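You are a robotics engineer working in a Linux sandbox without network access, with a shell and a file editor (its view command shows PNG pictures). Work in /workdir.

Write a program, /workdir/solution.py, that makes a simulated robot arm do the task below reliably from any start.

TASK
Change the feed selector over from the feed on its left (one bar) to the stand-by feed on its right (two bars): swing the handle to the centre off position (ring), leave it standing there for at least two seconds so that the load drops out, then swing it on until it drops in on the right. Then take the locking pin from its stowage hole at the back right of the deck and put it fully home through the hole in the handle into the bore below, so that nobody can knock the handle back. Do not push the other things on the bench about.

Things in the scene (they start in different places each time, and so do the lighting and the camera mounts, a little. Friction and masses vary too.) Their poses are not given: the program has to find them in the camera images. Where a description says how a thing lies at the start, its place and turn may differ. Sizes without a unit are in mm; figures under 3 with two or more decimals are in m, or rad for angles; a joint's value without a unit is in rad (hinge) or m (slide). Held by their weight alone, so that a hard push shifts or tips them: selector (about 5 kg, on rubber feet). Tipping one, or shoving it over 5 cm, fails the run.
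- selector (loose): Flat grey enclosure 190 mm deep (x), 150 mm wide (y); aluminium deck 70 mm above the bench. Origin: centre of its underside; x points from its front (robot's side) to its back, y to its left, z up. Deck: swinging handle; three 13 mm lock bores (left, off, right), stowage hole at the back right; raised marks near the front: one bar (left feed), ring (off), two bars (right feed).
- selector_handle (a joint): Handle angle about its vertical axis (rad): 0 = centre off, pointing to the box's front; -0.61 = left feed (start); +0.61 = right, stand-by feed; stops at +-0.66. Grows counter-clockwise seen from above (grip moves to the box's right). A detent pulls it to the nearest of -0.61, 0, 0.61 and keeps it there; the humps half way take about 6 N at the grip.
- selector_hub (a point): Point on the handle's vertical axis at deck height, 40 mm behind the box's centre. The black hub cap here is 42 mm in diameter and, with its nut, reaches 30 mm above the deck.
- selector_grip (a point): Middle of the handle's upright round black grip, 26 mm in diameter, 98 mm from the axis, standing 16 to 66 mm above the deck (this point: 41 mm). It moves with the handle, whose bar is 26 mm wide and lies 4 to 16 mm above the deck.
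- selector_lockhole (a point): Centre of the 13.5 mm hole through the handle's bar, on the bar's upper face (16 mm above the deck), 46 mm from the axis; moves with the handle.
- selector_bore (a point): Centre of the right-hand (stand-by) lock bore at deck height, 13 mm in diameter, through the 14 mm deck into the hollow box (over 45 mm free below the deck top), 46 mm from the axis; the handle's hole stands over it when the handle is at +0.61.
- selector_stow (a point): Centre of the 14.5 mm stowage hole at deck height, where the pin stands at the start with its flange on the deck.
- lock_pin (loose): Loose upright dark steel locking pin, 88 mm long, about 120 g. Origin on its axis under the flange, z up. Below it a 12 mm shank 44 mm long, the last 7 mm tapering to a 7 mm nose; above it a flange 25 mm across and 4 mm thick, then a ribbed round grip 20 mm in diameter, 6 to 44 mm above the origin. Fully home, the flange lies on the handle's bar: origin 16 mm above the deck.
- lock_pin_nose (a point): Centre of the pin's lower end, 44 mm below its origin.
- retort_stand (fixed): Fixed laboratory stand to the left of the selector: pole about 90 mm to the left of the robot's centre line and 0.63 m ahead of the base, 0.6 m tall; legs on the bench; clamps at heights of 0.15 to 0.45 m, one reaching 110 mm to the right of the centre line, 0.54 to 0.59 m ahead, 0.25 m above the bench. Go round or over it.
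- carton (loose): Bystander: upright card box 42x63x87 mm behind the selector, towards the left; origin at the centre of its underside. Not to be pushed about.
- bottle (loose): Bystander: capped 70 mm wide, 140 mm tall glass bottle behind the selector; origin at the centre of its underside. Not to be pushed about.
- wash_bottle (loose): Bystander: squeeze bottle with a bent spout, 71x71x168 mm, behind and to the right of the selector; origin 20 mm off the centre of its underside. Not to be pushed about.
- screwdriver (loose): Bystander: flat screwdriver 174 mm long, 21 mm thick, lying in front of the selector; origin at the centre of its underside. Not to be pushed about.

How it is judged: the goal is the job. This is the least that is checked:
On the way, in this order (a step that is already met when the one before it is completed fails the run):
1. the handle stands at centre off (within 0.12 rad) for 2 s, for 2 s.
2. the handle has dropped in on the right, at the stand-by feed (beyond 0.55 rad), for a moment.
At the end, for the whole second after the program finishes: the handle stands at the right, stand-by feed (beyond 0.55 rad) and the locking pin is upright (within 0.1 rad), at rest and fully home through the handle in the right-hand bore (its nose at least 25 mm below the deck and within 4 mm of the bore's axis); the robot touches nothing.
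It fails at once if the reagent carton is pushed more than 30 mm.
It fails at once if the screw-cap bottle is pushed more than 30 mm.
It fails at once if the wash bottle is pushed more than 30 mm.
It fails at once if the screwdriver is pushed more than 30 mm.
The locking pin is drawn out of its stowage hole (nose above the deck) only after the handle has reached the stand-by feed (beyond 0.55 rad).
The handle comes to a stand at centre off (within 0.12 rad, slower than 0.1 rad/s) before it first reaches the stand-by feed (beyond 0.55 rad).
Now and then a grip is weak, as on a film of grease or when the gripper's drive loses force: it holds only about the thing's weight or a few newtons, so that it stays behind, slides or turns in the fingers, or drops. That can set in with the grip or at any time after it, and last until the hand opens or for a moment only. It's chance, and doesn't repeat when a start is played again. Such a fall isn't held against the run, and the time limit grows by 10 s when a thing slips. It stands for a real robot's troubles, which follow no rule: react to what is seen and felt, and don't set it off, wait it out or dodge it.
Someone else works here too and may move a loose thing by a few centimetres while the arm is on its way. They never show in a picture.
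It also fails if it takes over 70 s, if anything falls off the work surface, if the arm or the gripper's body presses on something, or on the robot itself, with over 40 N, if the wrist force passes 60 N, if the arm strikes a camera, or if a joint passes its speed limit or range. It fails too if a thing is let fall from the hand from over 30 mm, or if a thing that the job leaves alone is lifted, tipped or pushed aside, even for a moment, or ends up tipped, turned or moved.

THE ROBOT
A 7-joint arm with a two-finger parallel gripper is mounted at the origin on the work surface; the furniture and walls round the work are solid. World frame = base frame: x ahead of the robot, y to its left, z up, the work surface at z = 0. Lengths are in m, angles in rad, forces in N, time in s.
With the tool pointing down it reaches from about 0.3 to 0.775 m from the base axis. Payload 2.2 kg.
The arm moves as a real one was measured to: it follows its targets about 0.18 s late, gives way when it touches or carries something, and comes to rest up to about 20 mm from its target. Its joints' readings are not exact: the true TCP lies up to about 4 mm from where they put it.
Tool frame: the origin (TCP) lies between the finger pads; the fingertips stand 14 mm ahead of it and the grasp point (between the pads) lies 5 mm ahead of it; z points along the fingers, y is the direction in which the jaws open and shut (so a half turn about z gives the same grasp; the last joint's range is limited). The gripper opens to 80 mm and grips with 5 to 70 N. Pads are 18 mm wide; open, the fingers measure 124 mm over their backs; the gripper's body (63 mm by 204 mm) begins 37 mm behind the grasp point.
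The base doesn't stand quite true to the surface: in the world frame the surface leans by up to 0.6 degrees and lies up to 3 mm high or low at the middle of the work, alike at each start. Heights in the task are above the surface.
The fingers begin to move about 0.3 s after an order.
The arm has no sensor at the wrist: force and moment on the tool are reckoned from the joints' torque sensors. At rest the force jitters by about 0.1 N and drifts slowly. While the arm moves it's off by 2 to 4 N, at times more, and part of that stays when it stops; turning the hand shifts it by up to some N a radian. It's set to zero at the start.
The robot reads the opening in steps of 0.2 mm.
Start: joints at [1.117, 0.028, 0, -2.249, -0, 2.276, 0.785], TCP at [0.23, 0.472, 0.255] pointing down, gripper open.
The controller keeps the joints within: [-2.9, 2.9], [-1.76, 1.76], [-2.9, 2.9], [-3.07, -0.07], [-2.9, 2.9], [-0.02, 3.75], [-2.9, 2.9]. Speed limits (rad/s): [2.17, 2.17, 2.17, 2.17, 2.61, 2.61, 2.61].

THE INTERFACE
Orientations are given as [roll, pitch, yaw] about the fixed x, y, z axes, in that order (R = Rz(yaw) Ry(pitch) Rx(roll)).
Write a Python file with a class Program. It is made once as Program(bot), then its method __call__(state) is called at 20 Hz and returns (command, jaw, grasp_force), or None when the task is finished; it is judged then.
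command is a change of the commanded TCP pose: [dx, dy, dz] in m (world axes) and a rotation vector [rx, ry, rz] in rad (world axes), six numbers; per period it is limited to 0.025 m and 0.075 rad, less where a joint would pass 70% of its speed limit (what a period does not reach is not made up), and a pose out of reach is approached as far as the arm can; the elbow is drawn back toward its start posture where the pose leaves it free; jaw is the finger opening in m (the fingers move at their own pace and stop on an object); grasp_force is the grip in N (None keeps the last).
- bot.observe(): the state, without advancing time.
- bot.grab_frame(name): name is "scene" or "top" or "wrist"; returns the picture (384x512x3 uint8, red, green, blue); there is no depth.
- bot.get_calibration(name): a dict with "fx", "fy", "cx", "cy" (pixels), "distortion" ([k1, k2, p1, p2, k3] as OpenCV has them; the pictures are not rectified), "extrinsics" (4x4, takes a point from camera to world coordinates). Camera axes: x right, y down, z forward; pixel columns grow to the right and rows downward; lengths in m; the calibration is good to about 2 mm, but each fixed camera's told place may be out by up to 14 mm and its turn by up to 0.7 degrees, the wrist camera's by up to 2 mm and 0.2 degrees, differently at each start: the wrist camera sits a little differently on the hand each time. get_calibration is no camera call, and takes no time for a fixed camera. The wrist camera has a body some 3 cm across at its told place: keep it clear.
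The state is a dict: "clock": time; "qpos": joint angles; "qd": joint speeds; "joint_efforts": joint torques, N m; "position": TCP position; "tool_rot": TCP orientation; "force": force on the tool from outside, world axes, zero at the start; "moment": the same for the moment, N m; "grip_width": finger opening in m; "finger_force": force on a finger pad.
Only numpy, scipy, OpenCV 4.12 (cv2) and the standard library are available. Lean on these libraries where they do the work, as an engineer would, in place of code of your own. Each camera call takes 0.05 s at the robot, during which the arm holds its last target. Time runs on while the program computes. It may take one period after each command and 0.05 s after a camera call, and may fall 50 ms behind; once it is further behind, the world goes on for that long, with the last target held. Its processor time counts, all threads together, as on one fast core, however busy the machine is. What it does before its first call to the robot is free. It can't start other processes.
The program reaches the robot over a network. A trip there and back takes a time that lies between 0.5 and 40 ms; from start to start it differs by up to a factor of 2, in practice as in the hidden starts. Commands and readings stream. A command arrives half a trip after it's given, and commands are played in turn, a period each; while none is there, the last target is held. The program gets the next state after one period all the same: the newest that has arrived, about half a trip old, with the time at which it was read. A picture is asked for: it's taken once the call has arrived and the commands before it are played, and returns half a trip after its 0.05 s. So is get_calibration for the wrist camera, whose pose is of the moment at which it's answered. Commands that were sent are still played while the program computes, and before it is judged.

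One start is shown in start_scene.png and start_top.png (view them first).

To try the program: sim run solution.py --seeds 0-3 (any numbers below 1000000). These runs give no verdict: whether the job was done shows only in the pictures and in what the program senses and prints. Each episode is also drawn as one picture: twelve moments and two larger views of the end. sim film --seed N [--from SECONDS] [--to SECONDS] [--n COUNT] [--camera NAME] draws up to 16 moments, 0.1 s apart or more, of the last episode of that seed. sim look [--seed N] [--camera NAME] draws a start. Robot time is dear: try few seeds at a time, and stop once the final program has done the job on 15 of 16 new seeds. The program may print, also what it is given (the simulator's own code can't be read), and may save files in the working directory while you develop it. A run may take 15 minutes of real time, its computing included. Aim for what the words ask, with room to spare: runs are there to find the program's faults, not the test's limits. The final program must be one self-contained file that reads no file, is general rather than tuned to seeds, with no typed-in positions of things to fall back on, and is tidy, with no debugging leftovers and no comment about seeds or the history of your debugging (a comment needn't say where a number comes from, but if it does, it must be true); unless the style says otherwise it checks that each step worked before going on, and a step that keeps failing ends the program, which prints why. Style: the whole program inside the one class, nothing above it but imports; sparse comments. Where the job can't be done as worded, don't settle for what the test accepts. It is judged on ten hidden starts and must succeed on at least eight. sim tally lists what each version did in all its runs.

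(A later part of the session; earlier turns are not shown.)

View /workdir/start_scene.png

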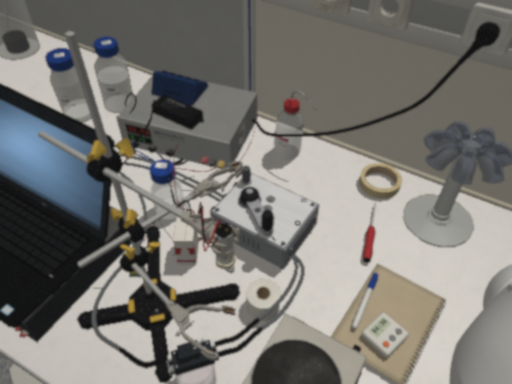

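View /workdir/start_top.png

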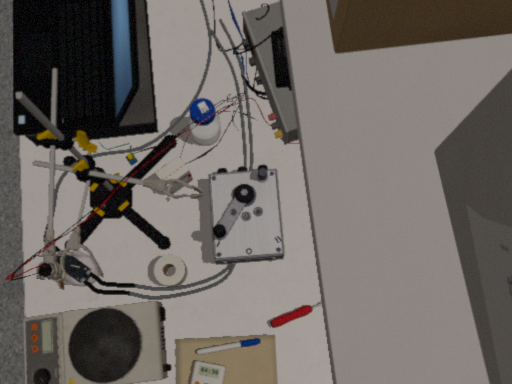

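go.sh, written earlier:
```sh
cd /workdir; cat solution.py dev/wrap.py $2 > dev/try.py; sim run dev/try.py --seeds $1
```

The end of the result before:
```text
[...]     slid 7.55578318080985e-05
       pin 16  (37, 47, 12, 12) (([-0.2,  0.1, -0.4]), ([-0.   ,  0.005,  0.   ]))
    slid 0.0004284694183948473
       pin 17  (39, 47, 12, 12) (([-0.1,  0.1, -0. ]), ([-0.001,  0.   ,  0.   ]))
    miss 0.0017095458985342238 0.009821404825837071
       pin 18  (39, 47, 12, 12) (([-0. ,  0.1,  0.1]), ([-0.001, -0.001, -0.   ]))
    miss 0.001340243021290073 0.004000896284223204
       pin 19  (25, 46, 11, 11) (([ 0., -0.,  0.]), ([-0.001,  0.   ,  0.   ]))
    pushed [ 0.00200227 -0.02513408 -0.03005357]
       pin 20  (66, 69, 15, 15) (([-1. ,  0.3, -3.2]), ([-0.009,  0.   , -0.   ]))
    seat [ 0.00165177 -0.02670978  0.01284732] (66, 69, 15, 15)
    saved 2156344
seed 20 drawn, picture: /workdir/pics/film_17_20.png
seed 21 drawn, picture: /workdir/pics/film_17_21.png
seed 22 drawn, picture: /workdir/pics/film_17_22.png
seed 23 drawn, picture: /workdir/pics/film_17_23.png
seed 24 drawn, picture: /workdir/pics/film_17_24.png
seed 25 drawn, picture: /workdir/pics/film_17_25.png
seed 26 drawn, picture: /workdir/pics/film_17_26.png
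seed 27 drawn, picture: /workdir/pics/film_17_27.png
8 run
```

```bash
cd /workdir && cat solution.py
```

```bash
cd /workdir && cat dev/wrap.py dev/go.sh dev/off.py dev/v.py; cat dev/o1.txt | cut -c1-220
```

```text
import itertools

import cv2
import numpy as np
from scipy.optimize import least_squares
from scipy.spatial.transform import Rotation


class Program:
    """Swings the feed selector from left through off to right, then locks it with the pin."""

    class Failed(Exception):
        pass

    DT = 0.05
    UP = np.array([0.0, 0.0, 1.0])

    # Selector frame: origin at the middle of the deck's top face.
    DECK = 0.070
    HUB = np.array([0.040, 0.0, 0.0])
    PLATE = np.array([0.090, 0.070, 0.0])
    STOW = np.array([0.077, -0.042, 0.0])
    FEED, HOLE_ARM, GRIP_ARM, BAR_TOP, GRIP_TOP = 0.61, 0.046, 0.098, 0.016, 0.066
    PIN_HALF = 0.044
    PIN_HOLD = 0.022
    PIN_VIEW = np.array([-0.035, 0.0, 0.09])
    GRASP_POINT = np.array([0.0, 0.0, 0.005])

    # Round marks, as bands of (outer radius, brightness).
    SCREW = ((0.005, 0), (0.008, 1))
    RING = ((0.0038, 1), (0.0062, 0), (0.009, 1))
    BORE = ((0.0102, 0), (0.013, 1))
    NUT = ((0.0068, 1), (0.014, 0))
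    HOLE = ((0.00675, 0), (0.011, 1))
    MARKS = (((0.083, 0.063, 0), SCREW), ((0.083, -0.063, 0), SCREW),
             ((-0.083, 0.063, 0), SCREW), ((-0.083, -0.063, 0), SCREW),
             ((-0.080, 0, 0), RING), ((0.040, 0, 0.030), NUT), ((-0.006, 0, 0), BORE),
             ((0.0023, 0.02635, 0), BORE), ((0.0023, -0.02635, 0), BORE))

    # The hand as boxes in the tool frame: (centre, half size).
    HAND = np.array([[[0, 0, -0.009], [0.010, 0.038, 0.023]],
                     [[0, 0, -0.065], [0.032, 0.102, 0.033]],
                     [[0.055, 0.005, -0.080], [0.030, 0.020, 0.017]],
                     [[0, 0, -0.130], [0.043, 0.050, 0.035]],
                     [[0, 0, -0.220], [0.060, 0.060, 0.055]]])
    # The arm's links (a, d, twist in quarter turns), and how it yields at its joints and at the tool.
    LINKS = ((0, 0.333, 0), (0, 0, -1), (0, 0.316, 1), (0.0825, 0, 1), (-0.0825, 0.384, -1), (0, 0, 1),
             (0.088, 0, 1))
    JOINT_STIFFNESS = np.diag([40, 30, 50, 25, 35, 25, 10])
    JOINT_DAMPING = np.array([5.0, 5.2, 3.0, 5.2, 2.5, 2.1, 1.3])
    JOINT_FRICTION = np.array([0.15, 0.68, 0.15, 0.70, 0.50, 0.48, 0.24])
    TOOL_STIFFNESS = np.diag([170, 170, 170, 2, 2, 2])
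    TOOL_DAMPING, TOOL_MASS = 13.0, 2.4
    WALL_Y = -0.53
    SURVEY = np.array([0.46, -0.25, 0.32])

    def __init__(self, bot):
        self.bot = bot
        self.state = bot.observe()
        self.calib = bot.get_calibration("wrist")
        self.hand_eye = np.linalg.inv(self.tool_pose()) @ self.calib["extrinsics"]
        self.lens = np.array([[self.calib["fx"], 0, self.calib["cx"]],
                              [0, self.calib["fy"], self.calib["cy"]], [0, 0, 1]])
        self.stand()
        self.sent = self.goal
        self.trim = np.zeros(6)
        self.trimming, self.firmness = 1.0, np.ones(6)
        self.slip = np.zeros(7)
        self.jaw, self.grip_force = 0.08, 40.0
        self.box = self.held = None
        self.lock_angle = self.FEED
        self.bottles = {}
        self.steps = self.job()

    def __call__(self, state):
        self.state = state
        try:
            next(self.steps)
        except StopIteration:
            return None
        except self.Failed as why:
            print(f"Stopped at {state['clock']:.1f} s: {why}")
            return None
        return self.servo(), self.jaw, self.grip_force

    # ---- motion; poses are (position, Rotation) ----

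    def reading(self):
        return np.array(self.state["position"]), Rotation.from_euler("xyz", self.state["tool_rot"])

    def tool_pose(self):
        return self.matrix(*self.reading())

    @staticmethod
    def matrix(position, rotation):
        pose = np.zeros(np.shape(position)[:-1] + (4, 4))
        pose[..., :3, :3], pose[..., :3, 3], pose[..., 3, 3] = rotation.as_matrix(), position, 1
        return pose

    def shift(self, position):
        return self.matrix(position, Rotation.identity())

    @staticmethod
    def apply(pose, points):
        shift = pose[:3, 3] if pose.ndim == 2 else pose[:, None, :3, 3]
        return np.asarray(points) @ np.swapaxes(pose[..., :3, :3], -1, -2) + shift

    @staticmethod
    def gap(a, b):
        return np.r_[b[0] - a[0], (b[1] * a[1].inv()).as_rotvec()]

    @staticmethod
    def shifted(pose, step):
        return pose[0] + step[:3], Rotation.from_rotvec(step[3:]) * pose[1]

    @staticmethod
    def attitude(yaw, lean):
        """Fingers down, camera side towards yaw, wrist leaning away from that side."""
        return Rotation.from_euler("xyz", [np.pi, -lean, yaw])

    def pads_at(self, point, rotation):
        return point - rotation.apply(self.GRASP_POINT), rotation

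    def jacobian(self):
        frame, axes, pivots = np.eye(4), [], []
        for (a, d, twist), q in zip(self.LINKS, self.state["qpos"]):
            twist *= np.pi / 2
            frame = frame @ self.matrix([a, -d * np.sin(twist), d * np.cos(twist)],
                                        Rotation.from_euler("XZ", [twist, q]))
            axes.append(frame[:3, 2])
            pivots.append(frame[:3, 3])
        return np.hstack([np.cross(axes, self.state["position"] - np.array(pivots)), axes]).T

    def servo(self):
        """Follow the goal: lead it by what drag, inertia and friction take, and trim out the rest."""
        step = 0.5 * self.gap(self.history[-1], self.goal)
        speed, before = step / self.DT, self.speed
        self.speed = speed
        self.history.append(self.shifted(self.history[-1], step))
        due = self.history.pop(0)
        pace = np.linalg.norm(self.gap(due, self.history[0]) * [1, 1, 1, 0.2, 0.2, 0.2]) / self.DT
        error = self.gap(self.reading(), due) * self.firmness
        gain = np.interp(pace, [0.03, 0.10], [1.0, 0.25])
        limit = np.repeat([0.03, 0.12], 3)
        self.trim = np.clip(self.trim + 0.07 * gain * self.trimming * error, -limit, limit)

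        jacobian = self.jacobian()
        inverse = jacobian.T @ np.linalg.inv(jacobian @ jacobian.T + 0.02 ** 2 * np.eye(6))
        stuck = np.abs(inverse @ jacobian @ self.state["qd"]) < 0.006
        self.slip += 350 * inverse @ step + stuck * np.clip(35 * inverse @ error, -0.2, 0.2)
        self.slip = np.clip(self.slip, -1, 1)
        drag = self.TOOL_DAMPING * speed + self.TOOL_MASS * (speed - before) / self.DT
        torque = (jacobian[:3].T @ drag[:3] + self.JOINT_DAMPING * (inverse @ speed)
                  + self.JOINT_FRICTION * self.slip)
        lead = np.linalg.solve(self.JOINT_STIFFNESS + jacobian.T @ self.TOOL_STIFFNESS @ jacobian, torque)

        offset = self.trim + 0.5 * gain * error + jacobian @ lead
        command = self.gap(self.sent, self.shifted(self.history[-1], offset))
        command /= max(1, np.linalg.norm(command[:3]) / 0.02, np.linalg.norm(command[3:]) / 0.06)
        self.sent = self.shifted(self.sent, command)
        return command

    def stand(self):
        self.goal = self.reading()
        self.history, self.speed = [self.goal] * 3, np.zeros(6)

    def wait(self, seconds):
        for _ in range(round(seconds / self.DT)):
            yield

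    def follow(self, path, seconds, max_force=20.0):
        """Run along path(0..1); on meeting max_force stop there and return False."""
        count = max(1, int(np.ceil(seconds / self.DT)))
        rest, trim = np.array(self.state["force"]), self.trim
        for u in np.linspace(0, 1, count + 1)[1:]:
            self.goal = path(u * u * (3 - 2 * u))
            yield
            if np.linalg.norm(self.state["force"] - rest) > max_force:
                self.stand()
                self.trim = trim
                return False
        return True

    def move(self, pose, speed=0.15, max_force=20.0):
        start, step = self.goal, self.gap(self.goal, pose)
        seconds = 0.3 + max(np.linalg.norm(step[:3]) / speed, np.linalg.norm(step[3:]) / 0.8)
        return (yield from self.follow(lambda u: self.shifted(start, u * step), seconds, max_force))

    def travel(self, pose, speed=0.15):
        if not (yield from self.move(pose, speed, 25.0)):
            raise self.Failed("the arm ran into something")

    def rise(self, height, speed=0.08):
        yield from self.travel((self.goal[0] + height * self.UP, self.goal[1]), speed)

    def settle(self, tolerance, timeout=1.5):
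        for _ in range(round(timeout / self.DT)):
            before = self.reading()
            yield
            drift = self.gap(before, self.reading()) * [1, 1, 1, 0.1, 0.1, 0.1]
            error = self.gap(self.reading(), self.goal) * [1, 1, 1, 0.1, 0.1, 0.1]
            if np.linalg.norm(error) < tolerance and np.linalg.norm(drift) < 0.00035:
                return

    def set_jaw(self, opening):
        self.jaw = opening
        yield from self.wait(0.4)
        for _ in range(30):
            before = self.state["grip_width"]
            yield from self.wait(0.1)
            if abs(self.state["grip_width"] - before) < 0.0005:
                return

    # ---- vision ----

    def snap(self):
        self.picture = self.bot.grab_frame("wrist")
        self.camera = np.array(self.bot.get_calibration("wrist")["extrinsics"])
        self.hand = self.camera @ np.linalg.inv(self.hand_eye)
        grey = cv2.cvtColor(self.picture.astype(np.float32), cv2.COLOR_RGB2GRAY) + 20
        self.shade = np.log(grey)
        self.gradient = np.dstack([cv2.Sobel(grey, -1, *axis, scale=1 / 8) for axis in ((1, 0), (0, 1))])
        self.slope = self.gradient / cv2.blur(grey, (3, 3))[..., None]

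    def project(self, pose, points):
        """Pixels of points given in the frame pose."""
        seen = self.apply(np.linalg.inv(self.camera) @ pose, points)
        flat = seen[..., :2] / np.maximum(seen[..., 2:], 0.01)
        flat *= 1 + self.calib["distortion"][0] * np.minimum((flat ** 2).sum(-1, keepdims=True), 4)
        return flat * self.lens[[0, 1], [0, 1]] + self.lens[:2, 2]

    def back_project(self, pixel, height):
        flat = cv2.undistortPoints(np.float64([[pixel]]), self.lens, np.array(self.calib["distortion"]))
        ray = self.camera[:3, :3] @ np.r_[flat.ravel(), 1]
        return self.camera[:3, 3] + ray * (height - self.camera[2, 3]) / ray[2]

    @staticmethod
    def sample(pixels, image):
        return cv2.remap(image, pixels.astype(np.float32), None, cv2.INTER_LINEAR,
                         borderMode=cv2.BORDER_REPLICATE)

    def match(self, pose, centre, bands, reach, cell):
        """Correlation with a round mark over a level square about centre."""
        rim, span = int(bands[-1][0] / cell), round(reach / cell)
        radius = np.hypot(*np.mgrid[-rim:rim + 1, -rim:rim + 1]) * cell
        mark = np.full_like(radius, bands[-1][1])
        for edge, value in bands[-2::-1]:
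            mark += (value - mark) * np.clip((edge - radius) / cell + 0.5, 0, 1)
        disc = (radius <= bands[-1][0]).astype(np.float32)
        mark = (mark - np.average(mark, weights=disc)) * disc
        disc /= disc.sum()
        mark /= np.linalg.norm(mark) / np.sqrt(disc.max())
        x, y = np.mgrid[-rim - span:rim + span + 1, -rim - span:rim + span + 1] * cell
        view = self.sample(self.project(pose, np.dstack([x, y, 0 * x]) + centre), self.shade)
        view -= view.mean()
        spread = cv2.filter2D(view ** 2, -1, disc) - cv2.filter2D(view, -1, disc) ** 2
        score = cv2.filter2D(view, -1, mark) / np.sqrt(np.maximum(spread, 0) + 0.07 ** 2)
        return score[rim:-rim, rim:-rim]

    def spot(self, pose, centre, bands, reach=0.006, cell=0.0004):
        """Where a round mark lies near centre, and how well it matches."""
        score = self.match(pose, centre, bands, reach, cell)
        i, j = np.unravel_index(score.argmax(), score.shape)
        if not (0 < i < len(score) - 1 and 0 < j < len(score) - 1):
            return np.array(centre), 0.0
        peak = [k + 0.5 * (a - c) / min(a - 2 * b + c, -1e-9) - len(score) // 2
                for k, (a, b, c) in ((i, score[i - 1:i + 2, j]), (j, score[i, j - 1:j + 2]))]
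        return centre + np.r_[peak, 0] * cell, score[i, j]

    def search_selector(self):
        """Let the deck's marks vote for the selector's place and turn."""
        cell, border = 0.00125, 90
        middle = self.back_project(self.lens[:2, 2], self.DECK)
        if self.box is not None:
            middle = self.box[:3, 3]
        maps = {}
        for point, bands in self.MARKS:
            if bands not in maps:
                score = self.match(np.eye(4), middle + point[2] * self.UP, bands, 0.29, cell)
                maps[bands] = cv2.dilate(np.maximum(score, 0) ** 2, np.ones((3, 3)))
        size, best = len(score) - 2 * border, (-1.0,)
        for yaw in np.arange(-0.9, 0.7, 0.025):
            turn, votes = Rotation.from_euler("z", yaw), 0
            for point, bands in self.MARKS:
                i, j = np.rint(turn.apply(point)[:2] / cell).astype(int) + border
                votes = votes + maps[bands][i:i + size, j:j + size]
            if votes.max() > best[0]:
                place = np.array(np.unravel_index(votes.argmax(), votes.shape)) - size // 2
                best = votes.max(), middle + np.r_[place, 0] * cell, turn
        return self.matrix(*best[1:])

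    @staticmethod
    def arc(centre, radius, angles, dark_inside=True):
        """Outline rows (point, tangent); seen from above, the dark side is on the tangent's left."""
        cos, sin, zero = np.cos(angles), np.sin(angles), 0 * angles
        return np.c_[np.c_[cos, sin, zero] * radius + centre, np.c_[-sin, cos, zero] * (2 * dark_inside - 1)]

    @staticmethod
    def line(start, end, count):
        along = np.subtract(end, start)
        return np.c_[np.linspace(start, end, count), np.tile(along / np.linalg.norm(along), (count, 1))]

    def selector_outline(self, pose):
        around = np.linspace(0, 2 * np.pi, 14, endpoint=False)
        parts = [self.arc(point, bands[-2][0], around, bands[-1][1] == 1) for point, bands in self.MARKS]
        corners = np.array([[1, 1, 0], [1, -1, 0], [-1, -1, 0], [-1, 1, 0], [1, 1, 0]]) * self.PLATE
        parts += [self.line(a, b, 20)[1:-1] for a, b in zip(corners, corners[1:])]
        eye = self.apply(np.linalg.inv(pose), self.camera[:3, 3]) - self.HUB
        near = np.arctan2(eye[1], eye[0]) + np.linspace(-1.3, 1.3, 12)
        parts += [self.arc(self.HUB + 0.002 * self.UP, 0.0253, near),
                  self.arc(self.HUB + 0.022 * self.UP, 0.0193, near + np.pi)]
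        return np.vstack(parts)

    def in_view(self, pose, points):
        """Which points are in the picture and not behind the fingers or the gripper's body."""
        pixels = self.project(pose, points)
        eye = self.hand_eye[:3, 3]
        rays = self.apply(np.linalg.inv(self.hand) @ pose, points) - eye
        share = (eye[0] - 0.010) / np.maximum(-rays[..., 0], 1e-6)
        crossing = eye + rays * share[..., None]
        hidden = ((share < 1) & (crossing[..., 2] < 0.017)
                  & (np.abs(crossing[..., 1]) > self.state["grip_width"] / 2 - 0.003))
< truncated lines 323-529 >
...res[:, 3]) / spheres[:, 4], 0)
        return (short ** 2 * spheres[:, 5]).max(1)

    # ---- the job ----

    def job(self):
        yield from self.go_round_stand()
        yield from self.survey()
        yield from self.change_over()
        yield from self.survey()
        yield from self.lock()

    def go_round_stand(self):
        start, rotation = self.goal
        bearing, radius = np.arctan2(start[1], start[0]), 0.30
        yaw = rotation.as_euler("xyz")[2]

        def around(u):
            angle = bearing + u * (-0.45 - bearing)
            return (np.array([radius * np.cos(angle), radius * np.sin(angle), 0.32]),
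                    self.attitude(yaw + u * (-0.45 - yaw), 0))

        yield from self.travel(around(0), 0.22)
        if not (yield from self.follow(around, 2.3, 25.0)):
            raise self.Failed("the arm ran into something on its way round the stand")

    def survey(self):
        """Look at the selector and what stands behind it from high up."""
        place = self.SURVEY.copy()
        if self.box is not None:
            place[0], place[2] = np.clip(self.apply(self.box, self.STOW)[0] - 0.09, 0.46, 0.55), 0.29
        for offset in ((0, 0, 0), (0.02, -0.04, -0.02), (-0.03, 0.02, 0)):
            yield from self.travel((place + offset, self.attitude(-0.45, 0.4)), 0.16)
            yield from self.settle(0.01)
            if self.look():
                self.find_bottles()
                return
        raise self.Failed("the selector is not to be seen")

    def box_yaw(self):
        return np.arctan2(self.box[1, 0], self.box[0, 0])

    def hover(self, target, tolerance=0.003):
        """Go to target(), looking again until the selector is where it was last seen."""
        for _ in range(4):
            yield from self.travel(target())
            yield from self.settle(tolerance)
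            if not self.look():
                return False
            if np.linalg.norm(target()[0] - self.goal[0]) < 0.006:
                return True
        return False

    def grip_pose(self, angle, stance, back=0.0, up=0.0):
        """Hand pose astride the grip. It leans only towards the base, which keeps the elbow up."""
        twist, lean = stance
        share = np.clip(0.5 - 0.5 * angle / self.FEED, 0, 1)
        yaw = self.box_yaw() + twist * share
        point = self.apply(self.box, self.on_handle(angle, self.GRIP_ARM, 0.045))
        point += [-back * np.cos(yaw), -back * np.sin(yaw), up]
        bearing = np.arctan2(point[1], point[0])
        lean = 0.1 + (lean - 0.1) * share
        return self.pads_at(point, self.attitude(bearing, lean) * Rotation.from_euler("z", bearing - yaw))

    def plan_handle(self, angle):
        """The stance, and the way in from the front or from above, with most room."""
        spheres = self.obstacles(False)
        plans = []
        for twist, lean, back in itertools.product((-0.6, -0.4, -0.2, 0.0), (0.1, 0.2, 0.3), (0.02, 0.04, 0.06)):
            stance, entry = (twist, lean), np.array([back, max(0.08 - 2 * back, 0)])
            poses = [self.grip_pose(angle, stance, *(share * entry)) for share in (0.5, 1)]
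            poses += [self.grip_pose(a, stance) for a in (angle, -0.3, 0)]
            poses += [self.grip_pose(angle, stance, back + 0.01, up) for up in (0.045, 0.07)]
            plans.append((self.crowding(poses, spheres).max() + 0.3 * lean - 0.05 * twist + back,
                          stance, tuple(entry)))
        print("plan", min(plans))
        return min(plans)[1:]

    def change_over(self):
        rested = False
        for _ in range(3):
            angle = self.handle_angle()
            angle = -self.FEED if angle is None else angle
            stance, (back, up) = self.plan_handle(angle)
            self.jaw = 0.06
            if (yield from self.hover(lambda: self.grip_pose(angle, stance, back + 0.01, 0.045), 0.006)):
                angle = yield from self.straddle(stance, back, up)
                if angle is not None and not rested:
                    angle = yield from self.swing(angle, 0.0, stance)
                    rested = yield from self.rest_at_off(angle)
                if angle is not None and rested:
                    angle = yield from self.swing(angle, self.FEED, stance)
                self.jaw = 0.05
                if rested and angle is not None and angle > 0.57:
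                    self.lock_angle = (angle + self.FEED) / 2
                    yield from self.rise(0.035, 0.12)
                    return
                yield from self.wait(0.5)
                yield from self.travel((self.goal[0] + [-back, 0, 0.035], self.goal[1]), 0.08)
            yield from self.survey()
        raise self.Failed("the handle could not be changed over")

    def straddle(self, stance, back, up):
        """Bring the open fingers on either side of the grip; returns the handle angle."""
        angle = self.handle_angle()
        if angle is None:
            return None
        yield from self.travel(self.grip_pose(angle, stance, back, up), 0.1)
        if not (yield from self.move(self.grip_pose(angle, stance), 0.06, 12.0)):
            return None
        yield from self.settle(0.003)
        angle = self.handle_angle() if self.look() else None
        if angle is None or np.linalg.norm(self.grip_pose(angle, stance)[0] - self.goal[0]) > 0.012:
            return None
        self.jaw = 0.030
        yield from self.travel(self.grip_pose(angle, stance), 0.05)
        return angle

    def swing(self, start, end, stance):
        """Lead the grip between loosely closed fingers, free it, and see where it stands."""
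        yield from self.set_jaw(0.030)
        self.trimming = 0.2
        yield from self.follow(lambda u: self.grip_pose(start + u * (end - start), stance),
                               0.4 + 2.2 * abs(end - start), 22.0)
        self.trimming = 1.0
        yield from self.settle(0.003, 0.6)
        yield from self.set_jaw(0.042)
        return self.handle_angle() if self.look() else None

    def rest_at_off(self, angle):
        if angle is None or abs(angle) > 0.08:
            return False
        yield from self.wait(2.3)
        angle = self.handle_angle() if self.look() else None
        return angle is not None and abs(angle) < 0.08

    def pin_pose(self, origin, yaw):
        """Hand pose for taking the pin that stands with its origin at a point of the selector."""
        return self.pads_at(self.apply(self.box, origin + self.PIN_HOLD * self.UP), self.attitude(yaw, 0))

    def plan_pin(self):
        """The hand's turn at the stowage hole and at the bore that leaves most room."""
        spheres = self.obstacles(True)
        yaws = np.arange(-2.0, 2.11, 0.1)

        def cost(points):
            poses = [self.pin_pose(point, yaw) for yaw in yaws for point in points]
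            return self.crowding(poses, spheres).reshape(len(yaws), -1).max(1)

        take = cost([self.STOW + step for step in (0, 0.035 * self.UP, 0.07 * self.UP, self.PIN_VIEW)])
        carry = cost([(self.STOW + self.bore()) / 2 + [0, -0.008, 0.07]])
        put = cost([self.bore(height) for height in (self.BAR_TOP, 0.045, 0.075)])
        i, j = np.indices((len(yaws), len(yaws)))
        total = take[i] + carry[(i + j) // 2] + put[j] + 0.25 * abs(yaws[i] - yaws[j]) + 0.02 * abs(yaws[i] + 0.45)
        best = np.unravel_index(total.argmin(), total.shape)
        print('plan', total.min(), take[best[0]], put[best[1]], yaws[list(best)], self.bottles)
        return yaws[list(best)]

    def carry_pose(self, nose, yaw):
        """Hand pose that stands the pin, as it now sits in the fingers, with its nose at a point."""
        point = self.apply(self.box, nose + (self.PIN_HALF + self.PIN_HOLD) * self.UP)
        hand = self.matrix(point, Rotation.from_euler("z", yaw)) @ np.linalg.inv(self.held)
        return hand[:3, 3], Rotation.from_matrix(hand[:3, :3])

    def nose(self):
        """Where the held pin's nose is now, in the selector's frame."""
        return self.apply(np.linalg.inv(self.box) @ self.tool_pose() @ self.held,
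                          -(self.PIN_HALF + self.PIN_HOLD) * self.UP)

    def bore(self, height=0.0):
        return self.on_handle(self.lock_angle, self.HOLE_ARM, height)

    def lock(self):
        take_yaw, put_yaw = self.plan_pin()
        self.jaw = 0.04
        view = self.pin_pose(self.STOW + self.PIN_VIEW, take_yaw)
        halfway = (self.goal[0] + view[0]) / 2
        yield from self.travel((np.r_[halfway[0], min(view[0][1], -0.26), halfway[2]], view[1]))
        for _ in range(4):
            yield from self.hover(lambda: self.pin_pose(self.STOW + self.PIN_VIEW, take_yaw), 0.006)
            stowed = self.standing_pin(self.STOW, 0.003)
            if stowed is not None:
                if (yield from self.take_pin(stowed, take_yaw)):
                    if (yield from self.draw_pin()) and (yield from self.carry_pin(take_yaw, put_yaw)):
                        yield from self.insert_pin(put_yaw)
                    yield from self.let_go()
            if (yield from self.seat_pin(put_yaw)):
                return
        raise self.Failed("the pin could not be put home")

    def take_pin(self, origin, yaw):
        """Close the fingers on the pin standing at origin; on failure they are left above it."""
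        self.jaw = 0.038
        yield from self.travel(self.pin_pose(origin + 0.043 * self.UP, yaw), 0.09)
        yield from self.settle(0.003, 0.8)
        self.snap()
        origin = self.standing_pin(origin, 0.008)
        if origin is None:
            return False
        if (yield from self.move(self.pin_pose(origin, yaw), 0.05, 12.0)):
            yield from self.settle(0.002, 1.0)
            self.snap()
            origin = self.standing_pin(origin, 0.006)
            if origin is not None:
                hold = self.matrix(self.apply(self.box, origin + self.PIN_HOLD * self.UP),
                                   Rotation.from_euler("z", yaw))
                self.held = np.linalg.inv(self.hand) @ hold
                self.jaw, self.firmness[:] = 0.0, 0
                yield from self.wait(0.75)
                self.stand()
                self.firmness[:] = 1
                if self.holding():
                    return True
        yield from self.let_go()
        return False

    def draw_pin(self):
        """Lift the pin out of the stowage hole; if it slides in the fingers, put it back."""
        seat, held = self.goal, self.held
        for lift in (0.022, 0.048):
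            free = yield from self.move((self.goal[0] + lift * self.UP, self.goal[1]), 0.06, 15.0)
            yield from self.wait(0.15)
            self.snap()
            seen = self.check_hold()
            slid = (self.held - held)[2, 3]
            print("slid", slid)
            if not free or not seen or slid > 0.005:
                print("The pin did not come up as it should; taking it again.")
                if self.holding():
                    yield from self.move((seat[0] + slid * self.UP, seat[1]), 0.06, 10.0)
                    yield from self.wait(0.2)
                return False
        return True

    def carry_pin(self, take_yaw, put_yaw):
        """Bring the nose round the hub, just above the bar's height, to the handle's hole."""
        height = self.BAR_TOP + 0.009
        start, end = self.STOW + height * self.UP, self.bore(height)
        offset = self.gap(self.carry_pose(start, take_yaw), self.goal)

        def path(u):
            nose = start + u * (end - start) + [0, -0.03 * u * (1 - u), 0]
            return self.shifted(self.carry_pose(nose, take_yaw + u * (put_yaw - take_yaw)),
                                offset * max(1 - 3 * u, 0))

        yield from self.follow(path, max(1.3, 1.6 * abs(put_yaw - take_yaw)), 12.0)
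        return self.holding()

    def insert_pin(self, yaw):
        """Put the held pin into the bore, feeling a little to either side if it meets the bar."""
        along = np.array([np.cos(yaw - self.box_yaw()), np.sin(yaw - self.box_yaw()), 0])
        for side in (0, 0, 0.003, -0.003):
            if not (yield from self.line_up(self.bore() + side * along, yaw)):
                return
            if (yield from self.push_home()) or not self.holding():
                return
            print("The pin met the bar; lining it up again.")
            yield from self.rise(max(self.BAR_TOP - self.nose()[2], 0) + 0.008, 0.04)
        raise self.Failed("the pin does not go into the bore")

    def line_up(self, target, yaw):
        """Bring the nose just over target by eye; False if the pin is lost."""
        for _ in range(5):
            yield from self.settle(0.0012, 0.7)
            seen = self.look()
            self.check_hold()
            if not self.holding():
                return False
            miss, height = np.linalg.norm((self.nose() - target)[:2]), self.nose()[2] - self.BAR_TOP
            print("miss", miss, height)
            if seen and miss < 0.0015 and height < 0.012:
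                break
            clearance = 0.022 if miss > 0.015 else 0.005
            if miss > 0.003 and height < clearance - 0.003:
                yield from self.rise(clearance - height, 0.05)
            yield from self.travel(self.carry_pose(target + (self.BAR_TOP + clearance) * self.UP, yaw), 0.04)
        return True

    def push_home(self):
        """Lower the held pin, yielding sideways once it is in; True if it went well down the bore."""
        start, height = self.goal, self.nose()[2]

        def down_to(level):
            return start[0] + (level - height) * self.UP, start[1]

        if (yield from self.move(down_to(min(height, self.BAR_TOP - 0.012)), 0.025, 10.0)):
            self.firmness[:2] = 0
            yield from self.move(down_to(self.BAR_TOP - self.PIN_HALF - 0.003), 0.035, 12.0)
            self.trimming = 0.0
            yield from self.wait(0.3)
            self.stand()
        self.trimming, self.firmness[:] = 1.0, 1
        self.snap()
        self.check_hold()
        print("pushed", self.nose())
        return self.nose()[2] < -0.008

    def let_go(self):
        yield from self.set_jaw(0.034)
        height = self.apply(np.linalg.inv(self.box), self.goal[0])[2]
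        yield from self.rise(max(0.1 - height, 0.02), 0.08)

    def seat_pin(self, yaw):
        """See whether the pin is home in the bore, pushing it down if it stands proud."""
        for _ in range(3):
            yield from self.hover(lambda: self.pin_pose(self.bore(0.075), yaw), 0.006)
            origin = self.standing_pin(self.bore(self.BAR_TOP), 0.001, np.arange(0, 0.04, 0.0015))
            print("seat", origin, self.agreed)
            if origin is None:
                return False
            if origin[2] < self.BAR_TOP + 0.002:
                return True
            if (yield from self.take_pin(origin, yaw)):
                yield from self.push_home()
                yield from self.let_go()
        return False
```

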